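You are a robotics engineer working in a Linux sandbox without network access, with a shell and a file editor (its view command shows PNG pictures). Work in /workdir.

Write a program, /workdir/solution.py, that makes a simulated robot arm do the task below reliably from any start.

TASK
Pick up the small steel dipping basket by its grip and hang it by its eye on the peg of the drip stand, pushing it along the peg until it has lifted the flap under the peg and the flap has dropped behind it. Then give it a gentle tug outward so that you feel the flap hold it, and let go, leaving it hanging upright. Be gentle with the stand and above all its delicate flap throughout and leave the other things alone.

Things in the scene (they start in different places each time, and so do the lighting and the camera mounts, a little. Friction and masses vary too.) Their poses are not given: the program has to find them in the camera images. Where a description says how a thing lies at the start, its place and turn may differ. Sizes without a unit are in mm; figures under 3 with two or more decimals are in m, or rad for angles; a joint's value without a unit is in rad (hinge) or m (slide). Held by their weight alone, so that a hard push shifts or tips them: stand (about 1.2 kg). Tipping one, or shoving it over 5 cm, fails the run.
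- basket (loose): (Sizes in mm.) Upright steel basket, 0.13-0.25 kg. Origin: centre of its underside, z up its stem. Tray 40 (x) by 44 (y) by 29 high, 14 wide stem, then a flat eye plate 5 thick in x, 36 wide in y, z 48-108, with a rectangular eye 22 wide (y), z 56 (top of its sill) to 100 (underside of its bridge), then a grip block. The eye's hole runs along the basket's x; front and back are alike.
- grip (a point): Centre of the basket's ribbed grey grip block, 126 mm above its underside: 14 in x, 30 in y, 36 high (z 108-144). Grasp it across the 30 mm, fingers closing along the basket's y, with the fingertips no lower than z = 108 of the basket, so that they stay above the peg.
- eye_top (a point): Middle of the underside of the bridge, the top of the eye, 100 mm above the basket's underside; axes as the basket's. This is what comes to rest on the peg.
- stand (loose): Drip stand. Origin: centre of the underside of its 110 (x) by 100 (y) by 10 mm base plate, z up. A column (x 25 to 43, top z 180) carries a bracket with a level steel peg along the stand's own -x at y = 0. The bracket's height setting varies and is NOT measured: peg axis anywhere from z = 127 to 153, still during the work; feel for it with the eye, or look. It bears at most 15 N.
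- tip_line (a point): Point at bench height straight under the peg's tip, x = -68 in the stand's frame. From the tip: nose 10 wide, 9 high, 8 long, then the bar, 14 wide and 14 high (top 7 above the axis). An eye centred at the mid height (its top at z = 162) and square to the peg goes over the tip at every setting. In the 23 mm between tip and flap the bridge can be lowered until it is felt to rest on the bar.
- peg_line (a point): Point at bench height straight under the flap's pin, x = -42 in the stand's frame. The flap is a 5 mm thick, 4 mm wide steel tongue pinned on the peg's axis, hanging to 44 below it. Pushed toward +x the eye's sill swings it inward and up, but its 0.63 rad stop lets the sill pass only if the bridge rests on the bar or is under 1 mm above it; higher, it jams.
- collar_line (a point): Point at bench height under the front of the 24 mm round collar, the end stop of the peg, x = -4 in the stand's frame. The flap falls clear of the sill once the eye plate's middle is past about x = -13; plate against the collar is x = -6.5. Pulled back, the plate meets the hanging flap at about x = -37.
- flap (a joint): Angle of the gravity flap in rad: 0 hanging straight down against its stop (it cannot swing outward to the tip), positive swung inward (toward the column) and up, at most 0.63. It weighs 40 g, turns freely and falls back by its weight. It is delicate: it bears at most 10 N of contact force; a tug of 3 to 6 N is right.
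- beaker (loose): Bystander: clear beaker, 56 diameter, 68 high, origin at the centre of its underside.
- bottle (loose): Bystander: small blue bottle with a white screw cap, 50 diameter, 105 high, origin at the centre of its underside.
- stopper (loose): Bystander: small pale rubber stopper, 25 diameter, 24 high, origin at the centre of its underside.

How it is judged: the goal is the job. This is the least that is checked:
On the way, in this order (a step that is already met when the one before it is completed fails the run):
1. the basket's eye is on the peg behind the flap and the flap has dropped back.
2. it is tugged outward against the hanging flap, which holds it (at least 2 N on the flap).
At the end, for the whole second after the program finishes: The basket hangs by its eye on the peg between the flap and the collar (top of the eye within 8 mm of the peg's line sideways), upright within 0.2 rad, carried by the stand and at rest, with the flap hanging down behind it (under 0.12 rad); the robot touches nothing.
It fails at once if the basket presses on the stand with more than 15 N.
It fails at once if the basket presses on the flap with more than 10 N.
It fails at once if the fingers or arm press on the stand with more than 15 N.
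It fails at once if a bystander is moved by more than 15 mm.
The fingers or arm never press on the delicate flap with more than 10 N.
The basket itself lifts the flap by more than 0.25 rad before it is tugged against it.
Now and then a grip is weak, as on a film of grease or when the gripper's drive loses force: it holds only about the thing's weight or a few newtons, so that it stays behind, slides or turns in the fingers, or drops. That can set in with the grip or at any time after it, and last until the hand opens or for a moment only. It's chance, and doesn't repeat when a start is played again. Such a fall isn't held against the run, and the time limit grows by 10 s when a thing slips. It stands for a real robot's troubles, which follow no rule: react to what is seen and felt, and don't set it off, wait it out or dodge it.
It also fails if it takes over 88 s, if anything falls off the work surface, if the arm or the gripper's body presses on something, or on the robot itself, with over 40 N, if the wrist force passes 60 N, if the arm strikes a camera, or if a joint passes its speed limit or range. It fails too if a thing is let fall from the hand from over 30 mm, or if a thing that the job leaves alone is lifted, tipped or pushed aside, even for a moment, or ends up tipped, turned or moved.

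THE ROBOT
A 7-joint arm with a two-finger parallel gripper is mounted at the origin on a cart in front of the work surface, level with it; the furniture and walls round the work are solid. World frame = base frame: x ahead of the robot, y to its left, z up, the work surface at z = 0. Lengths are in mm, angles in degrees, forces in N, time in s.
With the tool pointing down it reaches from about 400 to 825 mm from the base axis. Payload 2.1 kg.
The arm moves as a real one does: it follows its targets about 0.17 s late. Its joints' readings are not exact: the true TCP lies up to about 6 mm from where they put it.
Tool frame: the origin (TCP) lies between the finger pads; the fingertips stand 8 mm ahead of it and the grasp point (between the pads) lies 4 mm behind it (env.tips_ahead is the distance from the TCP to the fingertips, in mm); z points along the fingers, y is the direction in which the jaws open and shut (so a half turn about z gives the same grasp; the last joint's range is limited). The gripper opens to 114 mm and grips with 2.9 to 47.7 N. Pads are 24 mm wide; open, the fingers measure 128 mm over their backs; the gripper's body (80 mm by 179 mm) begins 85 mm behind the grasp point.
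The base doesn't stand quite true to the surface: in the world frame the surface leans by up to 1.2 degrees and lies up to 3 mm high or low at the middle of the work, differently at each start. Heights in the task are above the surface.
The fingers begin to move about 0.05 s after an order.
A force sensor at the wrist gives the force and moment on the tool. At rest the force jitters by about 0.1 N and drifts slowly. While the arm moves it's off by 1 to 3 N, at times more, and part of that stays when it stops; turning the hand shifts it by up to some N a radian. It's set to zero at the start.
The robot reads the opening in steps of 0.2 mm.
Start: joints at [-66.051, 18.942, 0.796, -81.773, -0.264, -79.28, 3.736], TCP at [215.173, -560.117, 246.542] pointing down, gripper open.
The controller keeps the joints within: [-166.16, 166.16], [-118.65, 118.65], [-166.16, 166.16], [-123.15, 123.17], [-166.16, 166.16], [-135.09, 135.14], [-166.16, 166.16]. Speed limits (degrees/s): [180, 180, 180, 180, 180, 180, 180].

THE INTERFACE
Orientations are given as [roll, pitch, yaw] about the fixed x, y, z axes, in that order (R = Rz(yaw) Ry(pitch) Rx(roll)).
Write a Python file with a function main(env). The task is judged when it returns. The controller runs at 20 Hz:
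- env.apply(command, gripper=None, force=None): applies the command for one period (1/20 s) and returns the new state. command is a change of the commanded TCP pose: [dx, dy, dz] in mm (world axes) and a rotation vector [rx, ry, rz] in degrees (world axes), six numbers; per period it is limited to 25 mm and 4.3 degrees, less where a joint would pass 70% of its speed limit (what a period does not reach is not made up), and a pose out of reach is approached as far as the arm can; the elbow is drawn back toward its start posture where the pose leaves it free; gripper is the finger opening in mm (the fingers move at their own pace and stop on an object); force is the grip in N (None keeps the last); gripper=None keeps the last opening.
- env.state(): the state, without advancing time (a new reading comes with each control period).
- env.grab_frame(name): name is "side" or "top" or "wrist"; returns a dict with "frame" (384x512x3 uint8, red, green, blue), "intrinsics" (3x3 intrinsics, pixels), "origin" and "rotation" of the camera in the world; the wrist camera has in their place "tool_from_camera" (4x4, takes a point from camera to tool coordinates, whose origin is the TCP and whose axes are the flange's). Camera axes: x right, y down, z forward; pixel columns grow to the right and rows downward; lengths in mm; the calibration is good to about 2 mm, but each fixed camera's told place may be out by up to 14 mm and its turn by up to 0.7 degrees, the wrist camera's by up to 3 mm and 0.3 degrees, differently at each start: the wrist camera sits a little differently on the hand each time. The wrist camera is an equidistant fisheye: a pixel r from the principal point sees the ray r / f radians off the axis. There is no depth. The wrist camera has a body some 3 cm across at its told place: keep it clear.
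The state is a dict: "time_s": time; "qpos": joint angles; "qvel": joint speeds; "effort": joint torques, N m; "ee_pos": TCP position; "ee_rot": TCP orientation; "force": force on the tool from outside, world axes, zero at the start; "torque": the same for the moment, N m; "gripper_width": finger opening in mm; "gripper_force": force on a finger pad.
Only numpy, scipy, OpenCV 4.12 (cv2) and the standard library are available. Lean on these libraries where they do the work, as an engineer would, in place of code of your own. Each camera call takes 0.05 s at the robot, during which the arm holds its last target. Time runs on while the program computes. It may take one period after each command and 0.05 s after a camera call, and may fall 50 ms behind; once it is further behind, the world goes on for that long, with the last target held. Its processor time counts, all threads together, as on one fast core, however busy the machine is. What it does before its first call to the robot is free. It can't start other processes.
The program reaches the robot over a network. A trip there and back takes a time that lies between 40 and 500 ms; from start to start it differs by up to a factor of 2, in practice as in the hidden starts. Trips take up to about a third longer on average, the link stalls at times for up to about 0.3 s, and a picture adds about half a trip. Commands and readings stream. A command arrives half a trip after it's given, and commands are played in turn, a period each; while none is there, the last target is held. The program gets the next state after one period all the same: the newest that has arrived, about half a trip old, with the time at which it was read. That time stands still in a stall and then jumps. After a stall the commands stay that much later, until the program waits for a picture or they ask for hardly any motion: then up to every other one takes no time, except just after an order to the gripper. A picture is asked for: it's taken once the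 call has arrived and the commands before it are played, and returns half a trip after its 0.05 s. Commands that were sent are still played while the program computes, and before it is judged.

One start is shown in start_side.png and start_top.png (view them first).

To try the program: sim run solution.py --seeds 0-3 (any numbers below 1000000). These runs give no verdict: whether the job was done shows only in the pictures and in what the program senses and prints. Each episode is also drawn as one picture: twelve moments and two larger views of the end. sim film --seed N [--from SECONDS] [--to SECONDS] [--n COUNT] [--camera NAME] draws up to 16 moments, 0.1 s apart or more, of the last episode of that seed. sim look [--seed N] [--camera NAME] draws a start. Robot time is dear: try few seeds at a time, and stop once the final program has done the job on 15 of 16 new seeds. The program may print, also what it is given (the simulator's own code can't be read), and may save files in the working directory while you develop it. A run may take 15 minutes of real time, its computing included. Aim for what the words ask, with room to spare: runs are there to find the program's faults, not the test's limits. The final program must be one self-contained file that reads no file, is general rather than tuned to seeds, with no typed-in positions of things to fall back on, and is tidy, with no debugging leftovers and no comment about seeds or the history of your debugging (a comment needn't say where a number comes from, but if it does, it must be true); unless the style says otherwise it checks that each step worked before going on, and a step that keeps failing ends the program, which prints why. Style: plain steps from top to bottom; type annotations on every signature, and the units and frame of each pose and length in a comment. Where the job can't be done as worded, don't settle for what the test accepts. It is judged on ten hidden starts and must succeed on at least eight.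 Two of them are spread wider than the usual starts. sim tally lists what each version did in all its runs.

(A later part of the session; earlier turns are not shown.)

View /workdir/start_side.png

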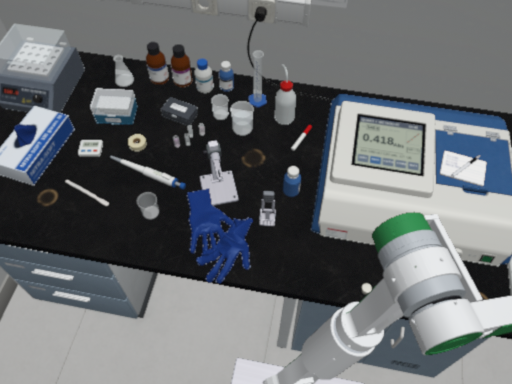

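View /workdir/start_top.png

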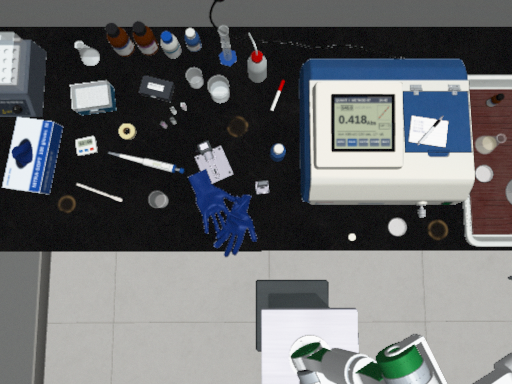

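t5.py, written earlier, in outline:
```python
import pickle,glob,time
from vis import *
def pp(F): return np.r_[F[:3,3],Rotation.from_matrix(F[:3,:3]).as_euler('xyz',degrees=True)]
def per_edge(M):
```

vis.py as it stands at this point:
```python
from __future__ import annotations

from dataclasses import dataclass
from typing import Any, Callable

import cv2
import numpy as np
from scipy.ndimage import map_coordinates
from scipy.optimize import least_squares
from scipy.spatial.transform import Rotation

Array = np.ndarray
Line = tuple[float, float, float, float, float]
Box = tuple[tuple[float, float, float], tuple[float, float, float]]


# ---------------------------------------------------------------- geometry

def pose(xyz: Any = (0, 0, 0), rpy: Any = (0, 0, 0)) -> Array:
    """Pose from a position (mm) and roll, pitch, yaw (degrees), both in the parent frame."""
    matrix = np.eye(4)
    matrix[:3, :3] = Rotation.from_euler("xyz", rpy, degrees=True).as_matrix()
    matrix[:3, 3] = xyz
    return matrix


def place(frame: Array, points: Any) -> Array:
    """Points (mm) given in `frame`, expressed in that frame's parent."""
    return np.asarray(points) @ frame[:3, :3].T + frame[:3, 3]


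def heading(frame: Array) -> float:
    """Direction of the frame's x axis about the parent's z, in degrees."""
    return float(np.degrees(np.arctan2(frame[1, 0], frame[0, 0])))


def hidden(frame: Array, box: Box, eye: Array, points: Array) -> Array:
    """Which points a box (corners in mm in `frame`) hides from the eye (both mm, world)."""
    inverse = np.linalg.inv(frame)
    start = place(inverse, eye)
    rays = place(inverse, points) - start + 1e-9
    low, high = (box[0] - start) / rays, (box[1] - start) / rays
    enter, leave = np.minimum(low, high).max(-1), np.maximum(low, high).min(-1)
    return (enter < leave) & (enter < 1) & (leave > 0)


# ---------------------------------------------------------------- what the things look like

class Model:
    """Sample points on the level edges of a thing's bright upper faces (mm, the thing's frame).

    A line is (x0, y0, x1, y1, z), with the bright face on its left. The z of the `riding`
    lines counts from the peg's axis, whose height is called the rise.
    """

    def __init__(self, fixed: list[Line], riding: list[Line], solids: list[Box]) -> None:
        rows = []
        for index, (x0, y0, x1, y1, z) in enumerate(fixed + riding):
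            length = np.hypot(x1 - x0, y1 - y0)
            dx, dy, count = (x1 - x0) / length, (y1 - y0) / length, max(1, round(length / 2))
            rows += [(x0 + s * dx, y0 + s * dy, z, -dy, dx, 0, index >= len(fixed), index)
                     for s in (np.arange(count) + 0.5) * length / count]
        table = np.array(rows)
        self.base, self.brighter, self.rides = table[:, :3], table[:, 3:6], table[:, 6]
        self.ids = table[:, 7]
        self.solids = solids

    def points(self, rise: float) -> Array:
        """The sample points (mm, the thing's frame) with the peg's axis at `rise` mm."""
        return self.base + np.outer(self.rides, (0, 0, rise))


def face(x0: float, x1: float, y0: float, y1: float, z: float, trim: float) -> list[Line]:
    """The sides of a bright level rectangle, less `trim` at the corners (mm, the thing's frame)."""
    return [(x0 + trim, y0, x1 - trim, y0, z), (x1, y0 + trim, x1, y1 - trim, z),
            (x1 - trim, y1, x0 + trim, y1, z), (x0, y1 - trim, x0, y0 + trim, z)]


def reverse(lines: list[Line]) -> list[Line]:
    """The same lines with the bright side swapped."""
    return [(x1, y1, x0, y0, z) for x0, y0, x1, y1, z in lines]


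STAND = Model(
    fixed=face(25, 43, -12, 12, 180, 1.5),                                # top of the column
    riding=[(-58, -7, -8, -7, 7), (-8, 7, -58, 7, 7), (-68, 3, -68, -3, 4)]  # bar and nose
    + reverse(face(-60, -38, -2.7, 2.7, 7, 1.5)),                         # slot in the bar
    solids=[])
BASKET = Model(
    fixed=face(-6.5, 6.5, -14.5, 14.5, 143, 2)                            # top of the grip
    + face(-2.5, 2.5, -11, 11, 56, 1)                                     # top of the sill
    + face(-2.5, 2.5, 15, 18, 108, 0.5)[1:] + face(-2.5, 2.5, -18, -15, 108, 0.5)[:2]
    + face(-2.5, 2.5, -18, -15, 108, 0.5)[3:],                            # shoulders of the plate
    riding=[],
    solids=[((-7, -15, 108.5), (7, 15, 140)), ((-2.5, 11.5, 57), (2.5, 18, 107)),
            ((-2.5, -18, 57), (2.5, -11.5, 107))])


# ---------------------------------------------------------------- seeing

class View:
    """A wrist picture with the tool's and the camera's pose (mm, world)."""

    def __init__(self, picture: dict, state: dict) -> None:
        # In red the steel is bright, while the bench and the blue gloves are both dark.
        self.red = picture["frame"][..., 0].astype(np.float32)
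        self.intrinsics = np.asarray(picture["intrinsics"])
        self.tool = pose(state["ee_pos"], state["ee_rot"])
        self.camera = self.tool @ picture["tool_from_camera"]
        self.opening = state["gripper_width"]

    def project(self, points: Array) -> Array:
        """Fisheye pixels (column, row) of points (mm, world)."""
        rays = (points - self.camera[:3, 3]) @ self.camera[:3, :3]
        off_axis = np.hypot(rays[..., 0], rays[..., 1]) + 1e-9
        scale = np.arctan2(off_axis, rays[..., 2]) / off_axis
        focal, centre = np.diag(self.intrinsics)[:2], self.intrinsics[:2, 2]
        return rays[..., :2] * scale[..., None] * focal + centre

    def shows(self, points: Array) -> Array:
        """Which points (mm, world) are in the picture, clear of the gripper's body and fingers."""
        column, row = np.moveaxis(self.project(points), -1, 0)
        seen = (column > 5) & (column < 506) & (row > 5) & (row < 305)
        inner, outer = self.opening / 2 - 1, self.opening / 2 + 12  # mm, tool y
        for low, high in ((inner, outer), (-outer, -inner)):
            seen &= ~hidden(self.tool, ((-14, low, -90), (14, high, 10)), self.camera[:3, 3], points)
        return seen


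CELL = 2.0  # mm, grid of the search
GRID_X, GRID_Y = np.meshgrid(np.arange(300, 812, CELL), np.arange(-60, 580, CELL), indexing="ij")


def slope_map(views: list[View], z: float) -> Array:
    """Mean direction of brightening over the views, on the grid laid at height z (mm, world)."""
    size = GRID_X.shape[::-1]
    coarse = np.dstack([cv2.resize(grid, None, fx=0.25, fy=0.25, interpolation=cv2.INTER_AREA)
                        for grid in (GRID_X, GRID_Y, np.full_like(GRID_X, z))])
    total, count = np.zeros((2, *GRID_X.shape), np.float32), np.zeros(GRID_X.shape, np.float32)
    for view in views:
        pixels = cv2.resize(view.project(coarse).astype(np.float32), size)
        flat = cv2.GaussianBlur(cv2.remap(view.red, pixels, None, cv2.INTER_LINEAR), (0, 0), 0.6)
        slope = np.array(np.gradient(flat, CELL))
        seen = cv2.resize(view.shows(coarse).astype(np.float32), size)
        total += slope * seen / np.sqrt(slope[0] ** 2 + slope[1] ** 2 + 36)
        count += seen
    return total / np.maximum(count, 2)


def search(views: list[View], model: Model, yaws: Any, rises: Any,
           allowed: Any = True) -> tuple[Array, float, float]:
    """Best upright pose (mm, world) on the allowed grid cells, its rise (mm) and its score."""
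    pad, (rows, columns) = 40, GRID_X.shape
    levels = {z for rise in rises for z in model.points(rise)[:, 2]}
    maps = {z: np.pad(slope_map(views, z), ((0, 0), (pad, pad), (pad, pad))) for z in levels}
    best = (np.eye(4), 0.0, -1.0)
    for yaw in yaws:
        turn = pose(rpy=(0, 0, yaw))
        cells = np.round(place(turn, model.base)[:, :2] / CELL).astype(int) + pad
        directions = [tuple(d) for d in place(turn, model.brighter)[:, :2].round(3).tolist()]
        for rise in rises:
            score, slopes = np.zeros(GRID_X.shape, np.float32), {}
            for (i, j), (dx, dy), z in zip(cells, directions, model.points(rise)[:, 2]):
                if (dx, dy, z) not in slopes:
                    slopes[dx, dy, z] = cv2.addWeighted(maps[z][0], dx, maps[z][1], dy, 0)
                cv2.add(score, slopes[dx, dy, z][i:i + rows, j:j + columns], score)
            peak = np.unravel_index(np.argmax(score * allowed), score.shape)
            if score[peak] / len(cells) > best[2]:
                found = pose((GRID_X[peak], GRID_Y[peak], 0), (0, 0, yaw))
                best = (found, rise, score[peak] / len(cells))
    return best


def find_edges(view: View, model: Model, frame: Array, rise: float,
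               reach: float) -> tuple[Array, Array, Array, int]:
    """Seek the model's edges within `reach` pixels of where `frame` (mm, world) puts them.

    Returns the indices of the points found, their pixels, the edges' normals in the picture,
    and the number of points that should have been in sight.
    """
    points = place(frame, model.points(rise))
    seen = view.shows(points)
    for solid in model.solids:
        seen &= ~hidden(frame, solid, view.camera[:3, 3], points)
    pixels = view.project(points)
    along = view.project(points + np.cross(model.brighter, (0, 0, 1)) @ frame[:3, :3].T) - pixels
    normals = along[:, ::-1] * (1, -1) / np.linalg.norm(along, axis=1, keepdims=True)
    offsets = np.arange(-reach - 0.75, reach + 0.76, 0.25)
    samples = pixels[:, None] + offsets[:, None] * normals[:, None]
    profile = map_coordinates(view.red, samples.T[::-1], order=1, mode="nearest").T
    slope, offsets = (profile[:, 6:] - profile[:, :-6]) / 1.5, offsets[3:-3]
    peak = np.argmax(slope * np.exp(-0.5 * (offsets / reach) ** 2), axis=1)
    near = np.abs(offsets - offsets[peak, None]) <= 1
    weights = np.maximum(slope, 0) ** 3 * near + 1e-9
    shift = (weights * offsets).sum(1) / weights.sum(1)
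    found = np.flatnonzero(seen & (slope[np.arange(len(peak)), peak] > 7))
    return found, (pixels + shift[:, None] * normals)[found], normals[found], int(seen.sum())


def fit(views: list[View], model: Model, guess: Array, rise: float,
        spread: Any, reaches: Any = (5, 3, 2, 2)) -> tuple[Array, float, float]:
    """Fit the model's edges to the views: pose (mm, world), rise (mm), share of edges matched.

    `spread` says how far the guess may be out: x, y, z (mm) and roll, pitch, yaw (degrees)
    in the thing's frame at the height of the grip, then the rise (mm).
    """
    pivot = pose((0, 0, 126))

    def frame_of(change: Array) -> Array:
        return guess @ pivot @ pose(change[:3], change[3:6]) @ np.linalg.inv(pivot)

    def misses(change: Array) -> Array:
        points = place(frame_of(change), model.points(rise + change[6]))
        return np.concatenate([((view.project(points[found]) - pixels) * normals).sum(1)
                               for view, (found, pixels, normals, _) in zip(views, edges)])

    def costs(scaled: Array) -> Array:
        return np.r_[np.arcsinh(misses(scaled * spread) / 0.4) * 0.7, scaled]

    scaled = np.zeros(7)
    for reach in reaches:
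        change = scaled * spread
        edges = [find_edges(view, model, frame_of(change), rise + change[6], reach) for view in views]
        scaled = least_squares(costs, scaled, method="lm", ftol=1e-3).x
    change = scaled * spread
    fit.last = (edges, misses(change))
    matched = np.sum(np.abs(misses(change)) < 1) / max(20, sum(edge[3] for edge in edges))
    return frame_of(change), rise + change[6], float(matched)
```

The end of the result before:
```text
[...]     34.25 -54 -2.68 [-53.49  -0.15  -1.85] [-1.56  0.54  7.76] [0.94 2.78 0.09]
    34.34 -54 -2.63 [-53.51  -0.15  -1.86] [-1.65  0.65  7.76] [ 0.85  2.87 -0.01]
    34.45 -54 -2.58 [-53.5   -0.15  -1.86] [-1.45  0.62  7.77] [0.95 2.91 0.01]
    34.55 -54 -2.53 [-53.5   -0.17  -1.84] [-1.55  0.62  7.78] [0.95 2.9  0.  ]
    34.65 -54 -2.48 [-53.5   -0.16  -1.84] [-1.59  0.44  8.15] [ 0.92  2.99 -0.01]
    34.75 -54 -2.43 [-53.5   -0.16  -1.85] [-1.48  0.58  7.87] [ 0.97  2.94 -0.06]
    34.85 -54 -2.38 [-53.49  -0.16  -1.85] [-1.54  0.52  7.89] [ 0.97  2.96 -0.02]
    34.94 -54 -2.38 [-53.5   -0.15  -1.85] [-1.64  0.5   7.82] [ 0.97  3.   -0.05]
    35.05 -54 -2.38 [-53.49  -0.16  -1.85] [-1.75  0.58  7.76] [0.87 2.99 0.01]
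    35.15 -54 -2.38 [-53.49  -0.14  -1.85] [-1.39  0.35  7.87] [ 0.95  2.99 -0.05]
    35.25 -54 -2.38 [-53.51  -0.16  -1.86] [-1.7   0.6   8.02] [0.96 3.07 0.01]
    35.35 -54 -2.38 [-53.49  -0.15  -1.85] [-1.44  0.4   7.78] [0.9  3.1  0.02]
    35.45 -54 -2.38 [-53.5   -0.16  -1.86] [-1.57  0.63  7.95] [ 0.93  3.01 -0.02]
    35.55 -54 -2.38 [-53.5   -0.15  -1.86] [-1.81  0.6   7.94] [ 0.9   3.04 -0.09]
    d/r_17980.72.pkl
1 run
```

```bash
cd /workdir; cat > t6.py <<'E'
from t5 import *
grip=face(-6.5, 6.5, -14.5, 14.5, 143, 2); sill=face(-2.5, 2.5, -11, 11, 56, 1)
sh_=face(-2.5, 2.5, 15, 18, 108, 0.5)[1:] + face(-2.5, 2.5, -18, -15, 108, 0.5)[:2]+ face(-2.5, 2.5, -18, -15, 108, 0.5)[3:]
Ms=[Model([],grip+sill+sh_,[]),Model([],grip+sill+sh_+face(-20,20,-22,22,29,10),[])]
for f in sorted(glob.glob('d/e3_*'))+sorted(glob.glob('d/r_*')):
    sh=pickle.load(open(f,'rb'))[0][:3]; V=[View(s,s['state']) for s in sh]
    S,r,q=search(V,STAND,np.arange(-30,91,5),[130,140,150]);S,r,q2=fit(V,STAND,S,r,(4,4,4,.3,.3,4,8))
    L=place(np.linalg.inv(S),np.stack([GRID_X,GRID_Y,0*GRID_X],-1)); al=~((L[...,0]>-78)&(L[...,0]<70)&(abs(L[...,1])<50))
    o=[]
    for M in Ms:
      for rs in ([0],[-6,0,6]):
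        B,z,q=search(V,M,np.arange(0,180,12),rs,al); _,_,q2=search(V,M,np.arange(0,180,12),rs,al&(np.hypot(GRID_X-B[0,3],GRID_Y-B[1,3])>25))
        o+=[B[0,3],round(heading(B)),z,q,q2,'|']
    print(*[round(float(x),2) if x!='|' else x for x in o])
sh=pickle.load(open(sorted(glob.glob('d/e3_*'))[0],'rb'))[0];V=[View(s,s['state']) for s in sh]
rows=[]
for z in (90,130,170):
    X,Y=np.meshgrid(np.arange(800,400,-1.),np.arange(100,-200,-1.),indexing='ij')
    a=[cv2.remap(v.red,v.project(np.dstack([X,Y,0*X+z])).astype('f4'),None,1) for v in V]
    rows.append(np.dstack([a[1],a[1],a[0]]))
cv2.imwrite('v.png',np.hstack(rows))
sh=pickle.load(open(sorted(glob.glob('d/r_*'))[0],'rb'))[0]
cv2.imwrite('v2.png',np.vstack([np.hstack([cv2.resize(s['frame'][10:310,170:350,::-1],None,fx=2.5,fy=2.5,interpolation=2) for s in sh[i:i+4]]) for i in (3,7)]))
E
python3 t6.py
```

View /workdir/v.png

View /workdir/v2.png

```text
504.0 120.0 0.0 0.45 0.33 | 506.0 120.0 6.0 0.52 0.33 | 504.0 120.0 0.0 0.49 0.33 | 506.0 120.0 6.0 0.52 0.35 |
402.0 168.0 0.0 0.61 0.31 | 400.0 168.0 -6.0 0.65 0.32 | 402.0 168.0 0.0 0.63 0.3 | 400.0 168.0 -6.0 0.63 0.3 |
506.0 96.0 0.0 0.72 0.34 | 506.0 96.0 0.0 0.72 0.37 | 506.0 96.0 0.0 0.61 0.35 | 506.0 96.0 0.0 0.61 0.36 |
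446.0 132.0 0.0 0.79 0.39 | 446.0 132.0 0.0 0.79 0.39 | 446.0 132.0 0.0 0.48 0.34 | 446.0 132.0 0.0 0.48 0.36 |
556.0 84.0 0.0 0.51 0.34 | 556.0 84.0 6.0 0.61 0.34 | 558.0 84.0 0.0 0.62 0.33 | 558.0 84.0 6.0 0.68 0.34 |
528.0 108.0 0.0 0.58 0.31 | 528.0 108.0 6.0 0.61 0.32 | 528.0 108.0 0.0 0.63 0.31 | 528.0 108.0 0.0 0.63 0.32 |
480.0 108.0 0.0 0.58 0.35 | 478.0 108.0 -6.0 0.62 0.35 | 480.0 108.0 0.0 0.65 0.31 | 478.0 108.0 -6.0 0.65 0.33 |
428.0 132.0 0.0 0.63 0.31 | 428.0 132.0 0.0 0.63 0.32 | 428.0 132.0 0.0 0.59 0.29 | 428.0 132.0 0.0 0.59 0.32 |
498.0 108.0 0.0 0.38 0.32 | 500.0 108.0 6.0 0.47 0.32 | 498.0 108.0 0.0 0.54 0.33 | 500.0 108.0 6.0 0.6 0.34 |
[ WARN:0@35.241] global loadsave.cpp:1063 imwrite_ Unsupported depth image for selected encoder is fallbacked to CV_8U.
```

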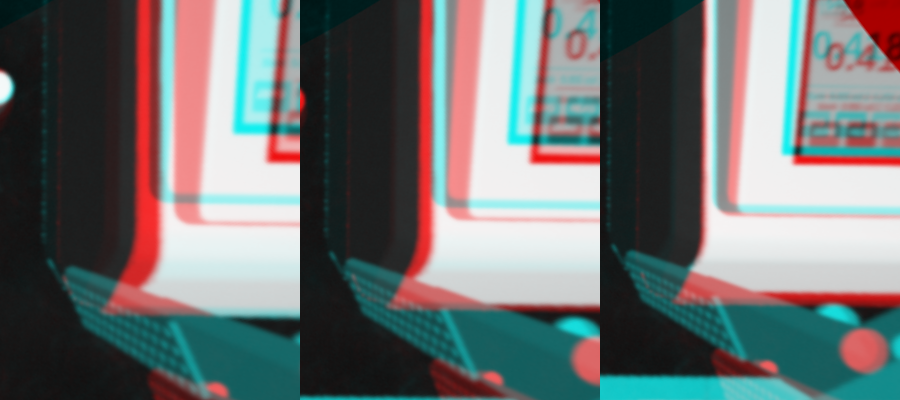

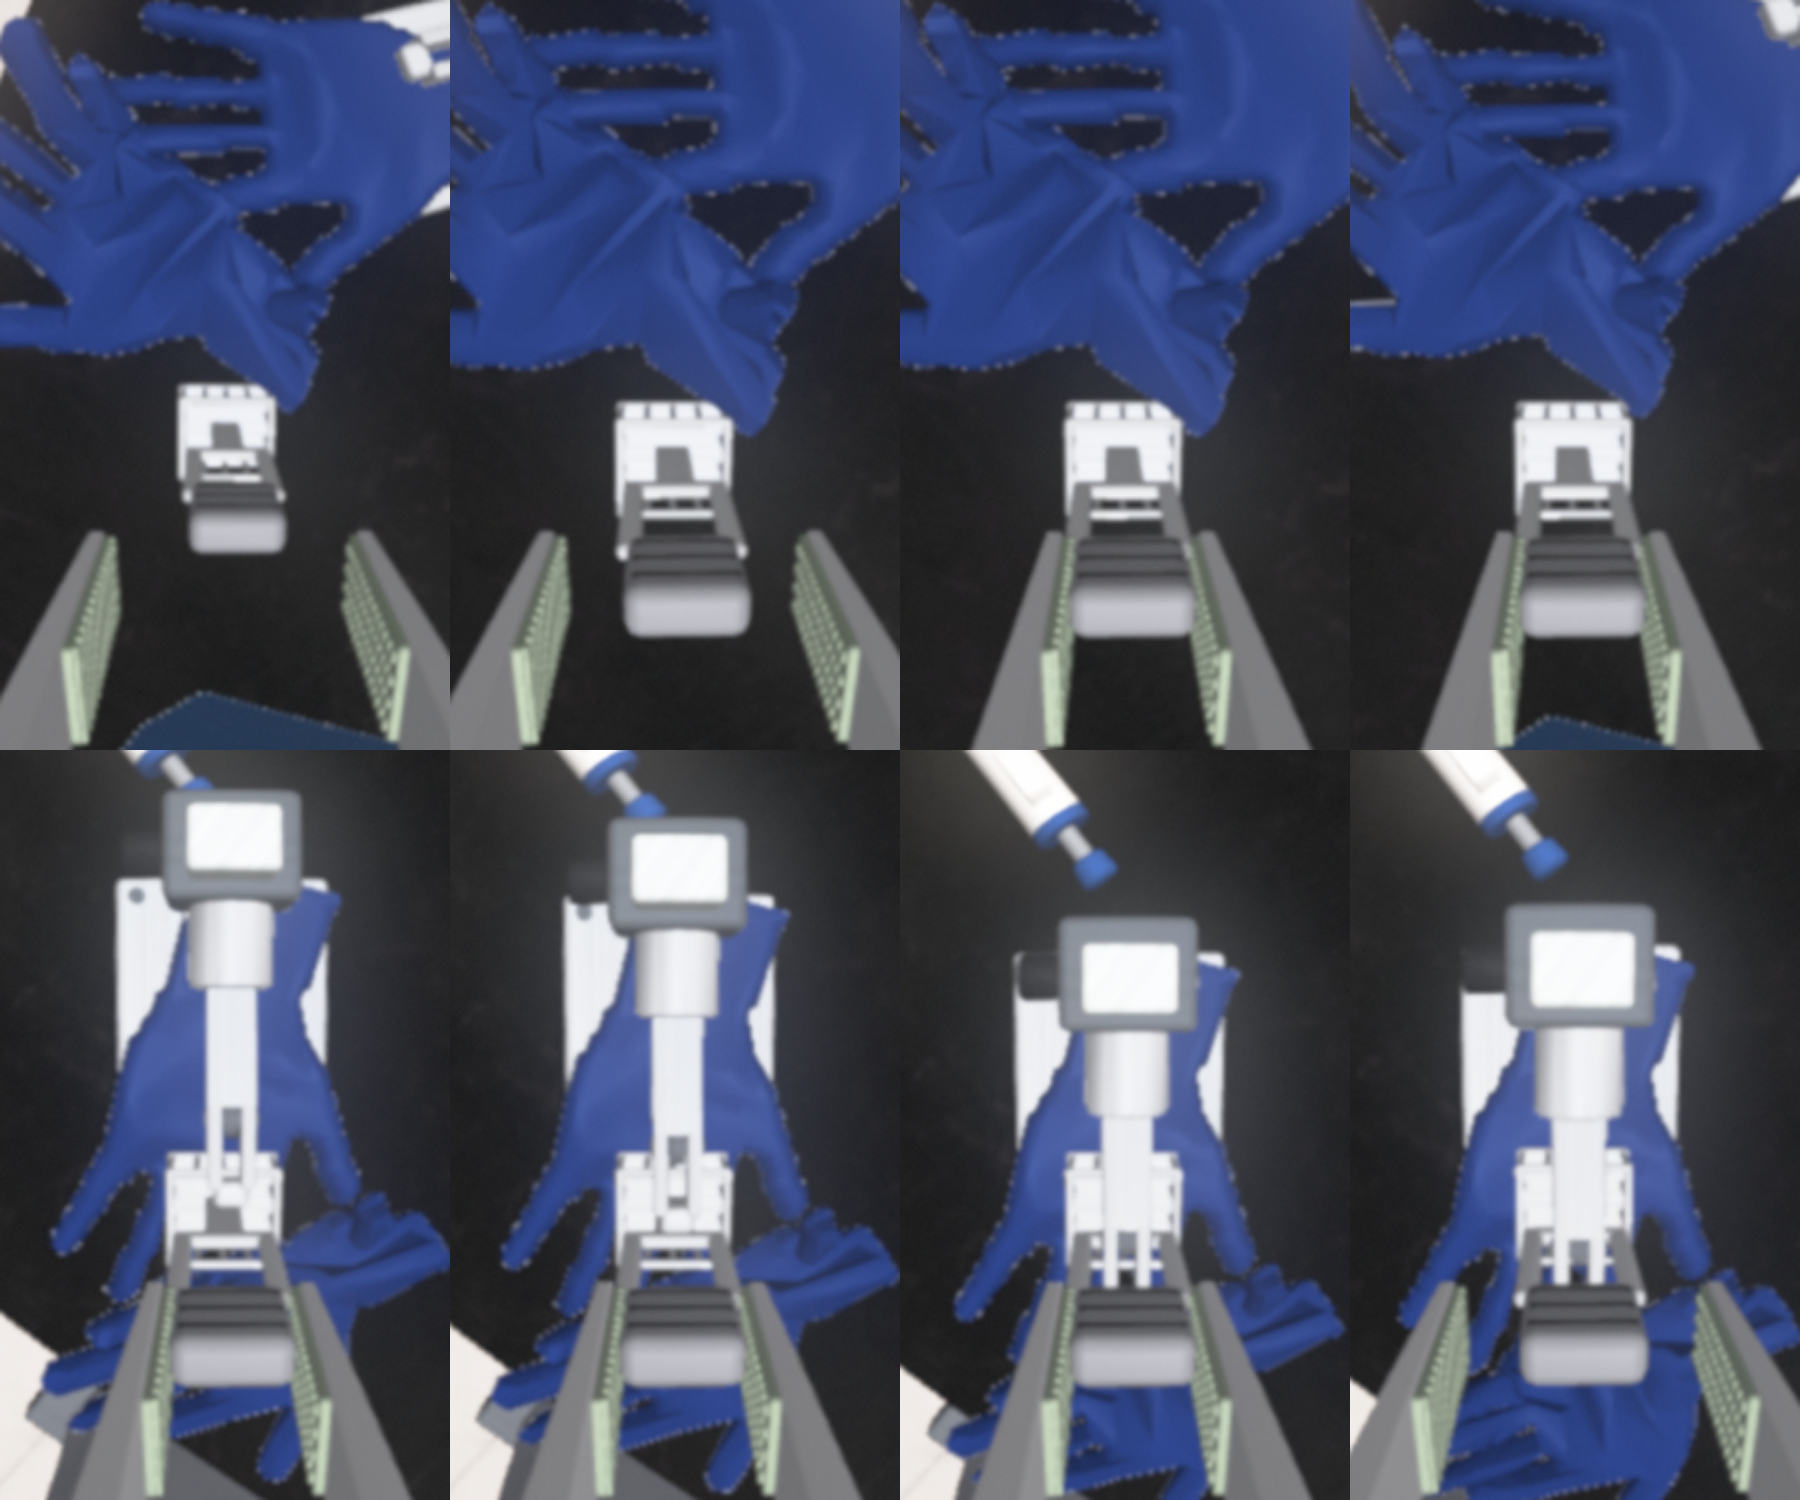

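```bash
cd /workdir; cat > head.txt <<'E'
"""Hang the dipping basket on the drip stand's peg, behind the flap, and tug it to test the catch.

Lengths are in mm, angles in degrees, forces in N and times in s. A pose is a 4x4 matrix.
Frames: world (the robot's base), tool, stand and basket are as in the task. The peg frame is
the stand's frame, levelled and raised so that z = 0 is the top of the bar.
"""
E
cat > motion.py <<'E'


# ---------------------------------------------------------------- moving and feeling

class Trouble(Exception):
    """A step did not work; the message says how."""


class Arm:
    """The robot, with its commanded tool pose (`target`, mm, world) and its latest readings."""

    def __init__(self, env: Any) -> None:
        self.env = env
        self.states = deque([env.state()], maxlen=8)
        self.target = self.tool()
        self.tare = np.zeros(3)  # N, world: the force reading that means "touching nothing"
        self.holding = False

    def tool(self) -> Array:
        """Measured tool pose (mm, world)."""
        return pose(self.states[-1]["ee_pos"], self.states[-1]["ee_rot"])

    def mean(self, key: str, count: int) -> Array:
        """Mean of a reading over the last `count` periods."""
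        return np.mean([state[key] for state in list(self.states)[-count:]], axis=0)

    def force(self, count: int = 3) -> Array:
        """Contact force on the tool (N, world) over the last `count` periods."""
        return self.mean("force", count) - self.tare

    def lead(self, direction: Array) -> float:
        """How far (mm) the target is ahead of the measured tool along a direction (world)."""
        return float((self.target[:3, 3] - self.states[-1]["ee_pos"]) @ direction)

    def step(self, target: Array, opening: float | None = None) -> None:
        """Command a tool pose (mm, world) and a finger opening (mm) for one period."""
        turn = Rotation.from_matrix(target[:3, :3] @ self.target[:3, :3].T)
        command = np.r_[target[:3, 3] - self.target[:3, 3], turn.as_rotvec(degrees=True)]
        self.states.append(self.env.apply(command, opening, None if opening is None else GRIP_FORCE))
        self.target = target
        if self.holding and self.states[-1]["gripper_width"] < GRIP_WIDTH - 5:
            self.holding = False
            raise Trouble("the basket has left the fingers")

    def wait(self, seconds: float) -> None:
        """Hold the target."""
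        for _ in range(round(seconds / PERIOD)):
            self.step(self.target)

    def settle(self) -> None:
        """Wait until the commands have been played and the arm has stopped swaying."""
        self.wait(0.4)
        for _ in range(40):
            fresh = self.states[-1]["time_s"] - self.states[0]["time_s"] > 0.3
            if fresh and np.ptp([state["ee_pos"] for state in self.states], axis=0).max() < 0.5:
                break
            self.wait(PERIOD)

    def look(self) -> View:
        """Take a wrist picture at rest."""
        self.settle()
        picture = self.env.grab_frame("wrist")
        return View(picture, self.env.state())

    def glide(self, goal: Array, speed: float = 120) -> None:
        """Move smoothly in a straight line to a tool pose (mm, world) at a mean speed (mm/s)."""
        start = self.target
        shift = goal[:3, 3] - start[:3, 3]
        turn = Rotation.from_matrix(goal[:3, :3] @ start[:3, :3].T).as_rotvec(degrees=True)
        distance = np.linalg.norm(shift)
        for share in ease(max(0.3, distance ** 0.5 / 8, distance / speed, np.linalg.norm(turn) / 40)):
            target = pose(start[:3, 3] + share * shift)
            target[:3, :3] = Rotation.from_rotvec(share * turn, degrees=True).as_matrix() @ start[:3, :3]
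            self.step(target)

    def creep(self, direction: Array, distance: float, speed: float, limit: float) -> bool:
        """Go up to `distance` mm along a direction (world) at `speed` mm/s; True if `limit` N resist.

        The target is never let far ahead of the tool, so that late readings can't build up force.
        """
        for _ in range(round((2 * distance / speed + 2) / PERIOD)):
            lead = self.lead(direction)
            if -self.force() @ direction > limit:
                self.step(pose(-max(lead, 0) * direction) @ self.target)
                return True
            if distance <= 0 and lead < 0.6:
                break
            advance = min(speed * PERIOD, distance) if lead < 0.6 + 0.45 * speed else 0
            distance -= advance
            self.step(pose(advance * direction) @ self.target)
        return False

    def fingers(self, opening: float) -> None:
        """Move the fingers to an opening (mm) and wait until they are there or grip something."""
        self.holding = False
        self.step(self.target, opening)
        for _ in range(40):
            self.wait(PERIOD)
            state = self.states[-1]
            gripping = opening < GRIP_WIDTH and state["gripper_force"] > GRIP_FORCE / 2
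            if gripping or abs(state["gripper_width"] - opening) < 2:
                break


def ease(seconds: float) -> Array:
    """Share of a minimum-jerk move that is done after each period."""
    time = np.linspace(0, 1, round(seconds / PERIOD) + 1)[1:]
    return time ** 3 * (10 - 15 * time + 6 * time ** 2)


def pointing_down(xyz: Any, yaw: float) -> Array:
    """Tool pose at a position (mm, world), fingers down, the camera's side toward yaw (degrees)."""
    return pose(xyz, (180, 0, yaw))


def swung(radius: float, azimuth: float, z: float, yaw: float) -> Array:
    """Downward tool pose (world) from its radius and z (mm), azimuth and yaw (degrees)."""
    return pointing_down(place(pose(rpy=(0, 0, azimuth)), (radius, 0, z)), yaw)


def peg_frame(stand: Array, rise: float) -> Array:
    """The peg frame (mm, world) from the stand's pose (mm, world) and the peg's rise (mm)."""
    return pose(place(stand, (FLAP_X, 0, rise + 7)), (0, 0, heading(stand))) @ pose((-FLAP_X, 0, 0))


def tool_for(peg: Array, hold: Array, eye: Any) -> Array:
    """Tool pose (mm, world) that puts the top of the eye at `eye` (mm, peg frame).

    `hold`, here and below, is the basket's pose in the tool frame (mm).
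    """
    return pointing_down(place(peg, eye), heading(peg)) @ pose(-place(hold, EYE_TOP))


def eye_at(peg: Array, hold: Array, tool: Array) -> Array:
    """Top of the eye (mm, peg frame) for a tool pose (mm, world)."""
    return place(np.linalg.inv(peg) @ tool @ hold, EYE_TOP)


# ---------------------------------------------------------------- the steps

def survey(arm: Arm) -> list[View]:
    """Swing over the bench, rising first, and picture it from each of the survey poses."""
    x, y, z = arm.target[:3, 3]
    start = np.array([np.hypot(x, y), np.degrees(np.arctan2(y, x)), z, heading(arm.target)])
    for share in ease(3.2):
        shares = (share, share, min(1, 3 * share), share)
        arm.step(swung(*(start + (SURVEY[0] - start) * shares)))
    views = [arm.look()]
    arm.target = arm.tool()  # the first reading was taken before the arm had settled
    for viewpoint in SURVEY[1:]:
        arm.glide(swung(*viewpoint))
        views.append(arm.look())
    return views


def find_stand(views: list[View]) -> tuple[Array, float]:
    """The stand's pose (mm, world) and its peg's rise (mm); the peg points to the robot's side."""
    stand, rise, score = search(views, STAND, range(-40, 101, 5), [(0, 130), (0, 140), (0, 150)])
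    stand, rise, matched = fit(views, STAND, stand, rise, (4, 4, 4, 0.3, 0.3, 4, 8))
    if score < 0.35 or matched < 0.45:
        raise Trouble("the stand is not to be seen")
    return stand, rise


def find_on_bench(arm: Arm, views: list[View], stand: Array) -> Array:
    """Find the standing basket, confirm it from close above and return its pose (mm, world)."""
    cells = place(np.linalg.inv(stand), np.dstack([GRID_X, GRID_Y, 0 * GRID_X]))
    allowed = (np.abs(cells[..., 0]) > 68) | (np.abs(cells[..., 1]) > 45)
    yaws = heading(stand) + np.arange(-84, 91, 12)
    for _ in range(3):
        basket, _, _ = search(views, WHOLE_BASKET, yaws, [(-6, 0), (0, 0), (6, 0)], allowed)
        basket, _, _ = fit(views, BASKET, basket, 0, (4, 4, 3, 0.3, 0.3, 15, 1))
        allowed &= np.hypot(GRID_X - basket[0, 3], GRID_Y - basket[1, 3]) > 25
        arm.glide(pointing_down(place(basket, (0, 0, HOVER_Z)), heading(basket)))
        basket, _, matched = fit([arm.look()], BASKET, basket, 0, (4, 4, 3, 0.5, 0.5, 10, 1),
                                 reaches=(9, 5, 3, 2, 2))
        print("DBG bench", pp(basket), matched)
        if matched > 0.6:
            return basket
    raise Trouble("no upright basket is to be seen on the bench")


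def find_on_peg(arm: Arm, peg: Array) -> Array | None:
    """Pose (mm, world) of the basket if it hangs on the peg in sight of the open hand."""
    view = arm.look()
    fits = [fit([view], GRIP, peg @ pose((x, 0, -EYE_TOP[2])), 0, (3, 2, 2, 1, 2, 4, 1), (4, 2, 2))
            for x in range(-62, -4, 4)]
    basket, _, matched = max(fits, key=lambda result: result[2])
    print("DBG peg", pp(np.linalg.inv(peg) @ basket @ pose(EYE_TOP)), np.array([f[2] for f in fits]))
    return basket if matched > 0.7 else None


def grasp(arm: Arm, basket: Array, yaw: float, model: Model) -> Array:
    """Grip the basket (pose in mm, world) with the hand at a yaw (degrees); returns the hold."""
    arm.glide(pointing_down(place(basket, (0, 0, GRASP_Z)), yaw))
    arm.settle()
    arm.tare = arm.mean("force", 5)
    arm.fingers(0)
    view = arm.look()
    if abs(view.opening - GRIP_WIDTH) > 3:
        raise Trouble(f"the fingers closed to {view.opening:.0f} mm, not on the grip")
    arm.holding = True
    basket, _, matched = fit([view], model, basket, 0, (3, 3, 2, 0.3, 1, 2, 1))
    hold = np.linalg.inv(view.tool) @ basket
    x, _, z = place(np.linalg.inv(hold), (0, 0, arm.env.tips_ahead))  # fingertips, basket frame
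    print("DBG hold", pp(hold @ pose(EYE_TOP, (180, 0, 0))), matched, x, z)
    if matched < 0.5 or abs(x) > 6 or not 109 < z < 123:
        raise Trouble("the basket does not sit well in the fingers")
    return hold


def check_hold(arm: Arm, hold: Array, model: Model) -> View:
    """Make sure from a new picture, which is returned, that the basket has not slipped."""
    view = arm.look()
    expected = view.tool @ hold
    found, _, matched = fit([view], model, expected, 0, (3, 1, 3, 0.3, 3, 0.5, 1))
    moved = view.project(place(found, model.base)) - view.project(place(expected, model.base))
    print("DBG check", round(arm.states[-1]["time_s"], 1), matched, np.abs(moved[:, 1]).max(), arm.mean("gripper_force", 3))
    if matched < 0.5 or np.abs(moved[:, 1]).max() > SLIP_PIXELS:
        raise Trouble("the basket has slipped in the fingers")
    if arm.mean("gripper_force", 3) < GRIP_FORCE / 2:
        raise Trouble("the grip has lost its force")
    return view


def lift(arm: Arm, hold: Array) -> float:
    """Lift the basket just off the bench, check that it came along and return its weight (N)."""
    arm.glide(pose(12 * UP) @ arm.target)
    check_hold(arm, hold, BASKET)
    print("DBG weight", arm.force(5))
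    return float(np.clip(-arm.force(5)[2], *WEIGHT_RANGE))


def line_up(arm: Arm, hold: Array, stand: Array, rise: float) -> tuple[Array, float]:
    """Carry the basket before the peg's tip and measure the stand's pose and rise anew (mm, world)."""
    arm.glide(pose(24 * UP) @ arm.target)
    peg = peg_frame(stand, rise)
    x, y, _ = eye_at(peg, hold, arm.target)
    if x > ENTRY_X - 15 and abs(y) > 15:  # beside the stand: go round the tip
        arm.glide(pose(peg[:3, 0] * (ENTRY_X - 30 - x)) @ arm.target)
    for _ in range(3):
        arm.glide(tool_for(peg, hold, (ENTRY_X, 0, ENTRY_Z)), speed=70)
        view = check_hold(arm, hold, BASKET)
        stand, rise, matched = fit([view], STAND, stand, rise, (4, 4, 3, 0.3, 0.3, 2, 3),
                                   reaches=(8, 4, 2, 2))
        peg = peg_frame(stand, rise)
        _, aside, above = eye_at(peg, hold, view.tool)
        print("DBG lineup", pp(stand), rise, matched, eye_at(peg, hold, view.tool))
        if matched > 0.5 and abs(aside) < 1.5 and abs(above - ENTRY_Z) < 4:
            return stand, rise
    raise Trouble("the eye does not line up with the peg")


def thread(arm: Arm, hold: Array, peg: Array) -> Array:
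    """Put the eye over the peg and lower it onto the bar; returns the peg frame at the felt height."""
    arm.tare = arm.mean("force", 5)
    arm.glide(tool_for(peg, hold, (TIP_X - 9, 0, ENTRY_Z)))
    if arm.creep(peg[:3, 0], LANDING_X - (TIP_X - 9), speed=12, limit=3):
        arm.glide(tool_for(peg, hold, (ENTRY_X, 0, ENTRY_Z)))
        raise Trouble("the eye met the peg's tip")
    check_hold(arm, hold, GRIP)
    arm.tare = arm.mean("force", 5)
    if not arm.creep(-UP, ENTRY_Z + 8, speed=2.5, limit=1):
        raise Trouble("the bridge found no bar to rest on")
    print("DBG touch", round(arm.states[-1]["time_s"], 1), eye_at(peg, hold, arm.tool()))
    return pose(eye_at(peg, hold, arm.tool())[2] * UP) @ peg


def push_past_flap(arm: Arm, hold: Array, peg: Array) -> None:
    """Slide the bridge along the bar, resting lightly on it, until the flap can drop behind."""
    x, _, z = eye_at(peg, hold, arm.target)  # mm, peg frame
    for _ in range(round(16 / PERIOD)):
        along, _, support = arm.force() @ peg[:3, :3]
        lead = arm.lead(peg[:3, 0])
        if -along > BLOCKED_FORCE:
            x -= max(lead, 0) + 1
            arm.step(tool_for(peg, hold, (x, 0, z)))
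            break
        if x >= PAST_FLAP_X and lead < 0.8:
            break
        # Proportional and integral control of the height; no advance unless the bar is felt.
        excess = np.clip(support - REST_FORCE, -3, 3)
        z += 0.1 * excess * PERIOD
        if support > REST_FORCE / 4 and lead < 4:
            x = min(x + SLIDE_SPEED * PERIOD, PAST_FLAP_X)
        if abs(z) > 4:
            raise Trouble("the bridge is not following the bar")
        arm.step(tool_for(peg, hold, (x, 0, z + 0.15 * excess)))
        TRACE("push", arm, peg, hold)
    arm.glide(tool_for(peg, hold, (x, 0, z + CLEARANCE * (x > FLAP_FALLS_X))))
    check_hold(arm, hold, GRIP)
    if x < FLAP_FALLS_X:
        raise Trouble(f"the basket stuck {FLAP_FALLS_X - x:.0f} mm short of clearing the flap")


def tug(arm: Arm, hold: Array, peg: Array) -> None:
    """Draw the basket outward, just clear of the bar, until the flap is felt to hold it."""
    outward = -peg[:3, 0]
    z = eye_at(peg, hold, arm.target)[2]  # mm, peg frame
    arm.glide(tool_for(peg, hold, (CATCH_X + 6, 0, z)), speed=15)
    arm.settle()
    arm.tare[:2] = arm.mean("force", 5)[:2]
    pulls = [0.0]
    if arm.creep(outward, 13, speed=2, limit=1):
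        print("DBG catch", round(arm.states[-1]["time_s"], 1), eye_at(peg, hold, arm.tool()))
        for _ in range(round(5 / PERIOD)):
            pulls.append(-arm.force() @ outward)
            if min(pulls[-4:]) > TUG_FORCE - 0.5 or eye_at(peg, hold, arm.target)[0] < CATCH_X - 9:
                break
            wanted_lead = 0.35 * (TUG_FORCE - pulls[-1])
            advance = np.clip(0.2 * (wanted_lead - arm.lead(outward)) + 0.03, -0.2, 0.1)
            arm.step(pose(advance * outward) @ arm.target)
            TRACE("tug", arm, peg, hold)
    arm.glide(tool_for(peg, hold, (HANG_X, 0, z)))
    if min(pulls[-4:]) <= TUG_FORCE - 0.5:
        raise Trouble(f"the flap was not felt to hold (at most {max(pulls):.1f} N)")
    print(f"The flap held a tug of {max(pulls):.1f} N.")


def let_go(arm: Arm, floor: float) -> None:
    """Lower the basket until it is borne, the TCP at most to z = `floor` (mm, world); let go."""
    for _ in range(4):
        gap = arm.target[2, 3] - floor
        if not arm.holding or gap < 1:
            break
        try:
            arm.creep(-UP, *((gap - 12, 12, 2.5) if gap > 14 else (gap, 2.5, 1.2)))
            arm.settle()
        except Trouble as trouble:
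            print(f"While setting it down: {trouble}.")
        if arm.force(5)[2] > 0.8:
            break
    if arm.states[-1]["gripper_width"] < GRIP_WIDTH - 5:  # the shut fingers may be on top of it
        arm.glide(pose(20 * UP) @ arm.target)
    arm.fingers(OPEN_WIDTH)


def hang_basket(arm: Arm) -> None:
    """The whole job; after a slip or a failed check the basket is set down and gripped anew."""
    views = survey(arm)
    stand, rise = find_stand(views)
    peg = peg_frame(stand, rise)
    arm.step(arm.target, OPEN_WIDTH)
    hanging, weight, tugged = None, 0.0, False
    for _ in range(ATTEMPTS):
        basket = find_on_bench(arm, views, stand) if hanging is None else hanging
        try:
            if hanging is None:
                hold = grasp(arm, basket, heading(basket), BASKET)
                weight = lift(arm, hold)
                stand, rise = line_up(arm, hold, stand, rise)
                peg = peg_frame(stand, rise)
                peg = thread(arm, hold, peg)
            else:
                hold = grasp(arm, basket, heading(peg), GRIP)
                arm.tare[2] -= weight
            push_past_flap(arm, hold, peg)
            tug(arm, hold, peg)
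            tugged = True
        except Trouble as trouble:
            print(f"At {arm.states[-1]['time_s']:.1f} s {trouble}; setting it down to grip it anew.")

        x, y, _ = place(np.linalg.inv(peg), arm.target[:3, 3])
        over_peg = x > TIP_X and abs(y) < 10
        beneath = peg[2, 3] - EYE_TOP[2] if over_peg else basket[2, 3]  # mm, world
        let_go(arm, beneath + GRASP_Z - 5)
        hanging = find_on_peg(arm, peg) if over_peg else None
        if hanging is not None and tugged:
            x, y, _ = place(np.linalg.inv(peg) @ hanging, EYE_TOP)
            if CATCH_X - 3 < x < 0 and abs(y) < 7:
                arm.glide(pose(70 * UP) @ arm.target)
                arm.settle()
                print("The basket hangs on the peg behind the flap.")
                return
        tugged = False
        if hanging is None:
            views = look_around(arm, peg)
    raise Trouble(f"the basket could not be hung in {ATTEMPTS} attempts")


def look_around(arm: Arm, peg: Array) -> list[View]:
    """Rise clear of the stand and picture the bench under the hand from two places."""
    x, y, _ = arm.target[:3, 3]  # mm, world
    arm.glide(pointing_down((x, y, 250), heading(arm.target)))
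    views = [arm.look()]
    arm.glide(pointing_down((x, y, 250) - 70 * peg[:3, 0], heading(arm.target)))
    return views + [arm.look()]


def main(env: Any) -> None:
    """Do the job, or say why it could not be done."""
    cv2.setNumThreads(1)
    try:
        hang_basket(Arm(env))
    except Trouble as trouble:
        print(f"Giving up: {trouble}.")
E
python3 - <<'E'
v=open('vis.py').read()
v=v.replace('''from dataclasses import dataclass
from typing import Any, Callable''','''from collections import deque
from typing import Any''')
v=v.replace('''

# ---------------------------------------------------------------- geometry''','''
PERIOD = 0.05               # s
ATTEMPTS = 5
UP = np.array([0.0, 0.0, 1.0])
# Tool poses that overlook the bench: radius (mm), azimuth (degrees), z (mm), yaw (degrees), world.
SURVEY = np.array([(490, 16, 380, 20), (600, 22, 380, 25), (560, 33, 380, 25)])

EYE_TOP = (0, 0, 100)       # mm, basket frame
GRASP_Z = 123               # mm, basket frame: the TCP when gripping
HOVER_Z = 185               # mm, basket frame: the TCP for the close look
GRIP_WIDTH = 30             # mm
OPEN_WIDTH = 54             # mm
GRIP_FORCE = 40.0           # N
WEIGHT_RANGE = (1.3, 2.5)   # N, of the basket
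SLIP_PIXELS = 1.8           # about 2 mm of sliding in the fingers

# Places along the peg (mm, peg frame); all but the first two are for the top of the eye.
TIP_X = -68
FLAP_X = -42
ENTRY_X, ENTRY_Z = -88, 8   # lined up before the tip
LANDING_X = -54             # lowered onto the bar
FLAP_FALLS_X = -13
PAST_FLAP_X = -9
CATCH_X = -37               # drawn back against the flap
HANG_X = -24
CLEARANCE = 2               # mm between bridge and bar during the tug

SLIDE_SPEED = 6             # mm/s
REST_FORCE = 2.0            # N, of the bridge on the bar while sliding
BLOCKED_FORCE = 4.0         # N, against the push
TUG_FORCE = 4.0             # N


# ---------------------------------------------------------------- geometry''',1)
a=v.index('BASKET = Model('); b=v.index('\n\n# ---------------------------------------------------------------- seeing')
v=v[:a]+'''GRIP_TOP = face(-6.5, 6.5, -14.5, 14.5, 143, 2)
SHOULDERS = [line for y0, y1, inner in ((15, 18, 0), (-18, -15, 2))
             for side, line in enumerate(face(-2.5, 2.5, y0, y1, 108, 0.5)) if side != inner]
SILL = face(-2.5, 2.5, -11, 11, 56, 1)
TRAY_RIM = face(-20, 20, -22, 22, 29, 13)
GRIP_AND_POSTS = [((-7, -15, 108.5), (7, 15, 140)),
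                  ((-2.5, 11.5, 57), (2.5, 18, 107)), ((-2.5, -18, 57), (2.5, -11.5, 107))]
GRIP = Model(GRIP_TOP + SHOULDERS, [], GRIP_AND_POSTS)            # what shows on the peg
BASKET = Model(GRIP_TOP + SHOULDERS + SILL, [], GRIP_AND_POSTS)   # what shows off the peg
WHOLE_BASKET = Model(GRIP_TOP + SHOULDERS + SILL + TRAY_RIM, [], [])  # for the search
'''+v[b:]
v=v.replace('''def search(views: list[View], model: Model, yaws: Any, rises: Any,
           allowed: Any = True) -> tuple[Array, float, float]:
    """Best upright pose (mm, world) on the allowed grid cells, its rise (mm) and its score."""''','''def search(views: list[View], model: Model, yaws: Any, heights: list[tuple[float, float]],
           allowed: Any = True) -> tuple[Array, float, float]:
    """Best upright pose (mm, world) on the allowed grid cells, its rise (mm) and its score.

    Every yaw (degrees) is tried with every pair of bench height (mm, world) and rise (mm).
    """''')
v=v.replace("{z for rise in rises for z in model.points(rise)[:, 2]}","{z for bench, rise in heights for z in model.points(rise)[:, 2] + bench}")
v=v.replace("        for rise in rises:","        for bench, rise in heights:").replace("directions, model.points(rise)[:, 2]):","directions, model.points(rise)[:, 2] + bench):").replace("GRID_Y[peak], 0)","GRID_Y[peak], bench)")
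v=v.replace("    fit.last = (edges, misses(change))\n","").replace("        self.ids = table[:, 7]\n","").replace("index >= len(fixed), index)","index >= len(fixed))")
open('dev.py','w').write(open('head.txt').read()+v+open('motion.py').read())
E
cat >> harness.py <<'E'

np.set_printoptions(precision=2,suppress=True,linewidth=200)
def pp(F): return np.r_[F[:3,3],Rotation.from_matrix(F[:3,:3]).as_euler('xyz',degrees=True)]
_n=[0]
def TRACE(tag,arm,peg,hold):
    _n[0]+=1
    if VERBOSE and _n[0]%(4 if tag=='push' else 2)==0: print(tag,round(arm.states[-1]['time_s'],2),eye_at(peg,hold,arm.target),eye_at(peg,hold,arm.tool()),arm.force()@peg[:3,:3])
E
cat > go.sh <<'E'
(cat dev.py harness.py; echo "VERBOSE=${2:-0}") > run_tmp.py; sim run run_tmp.py --seeds $1
E
sh go.sh 0-1 1
```

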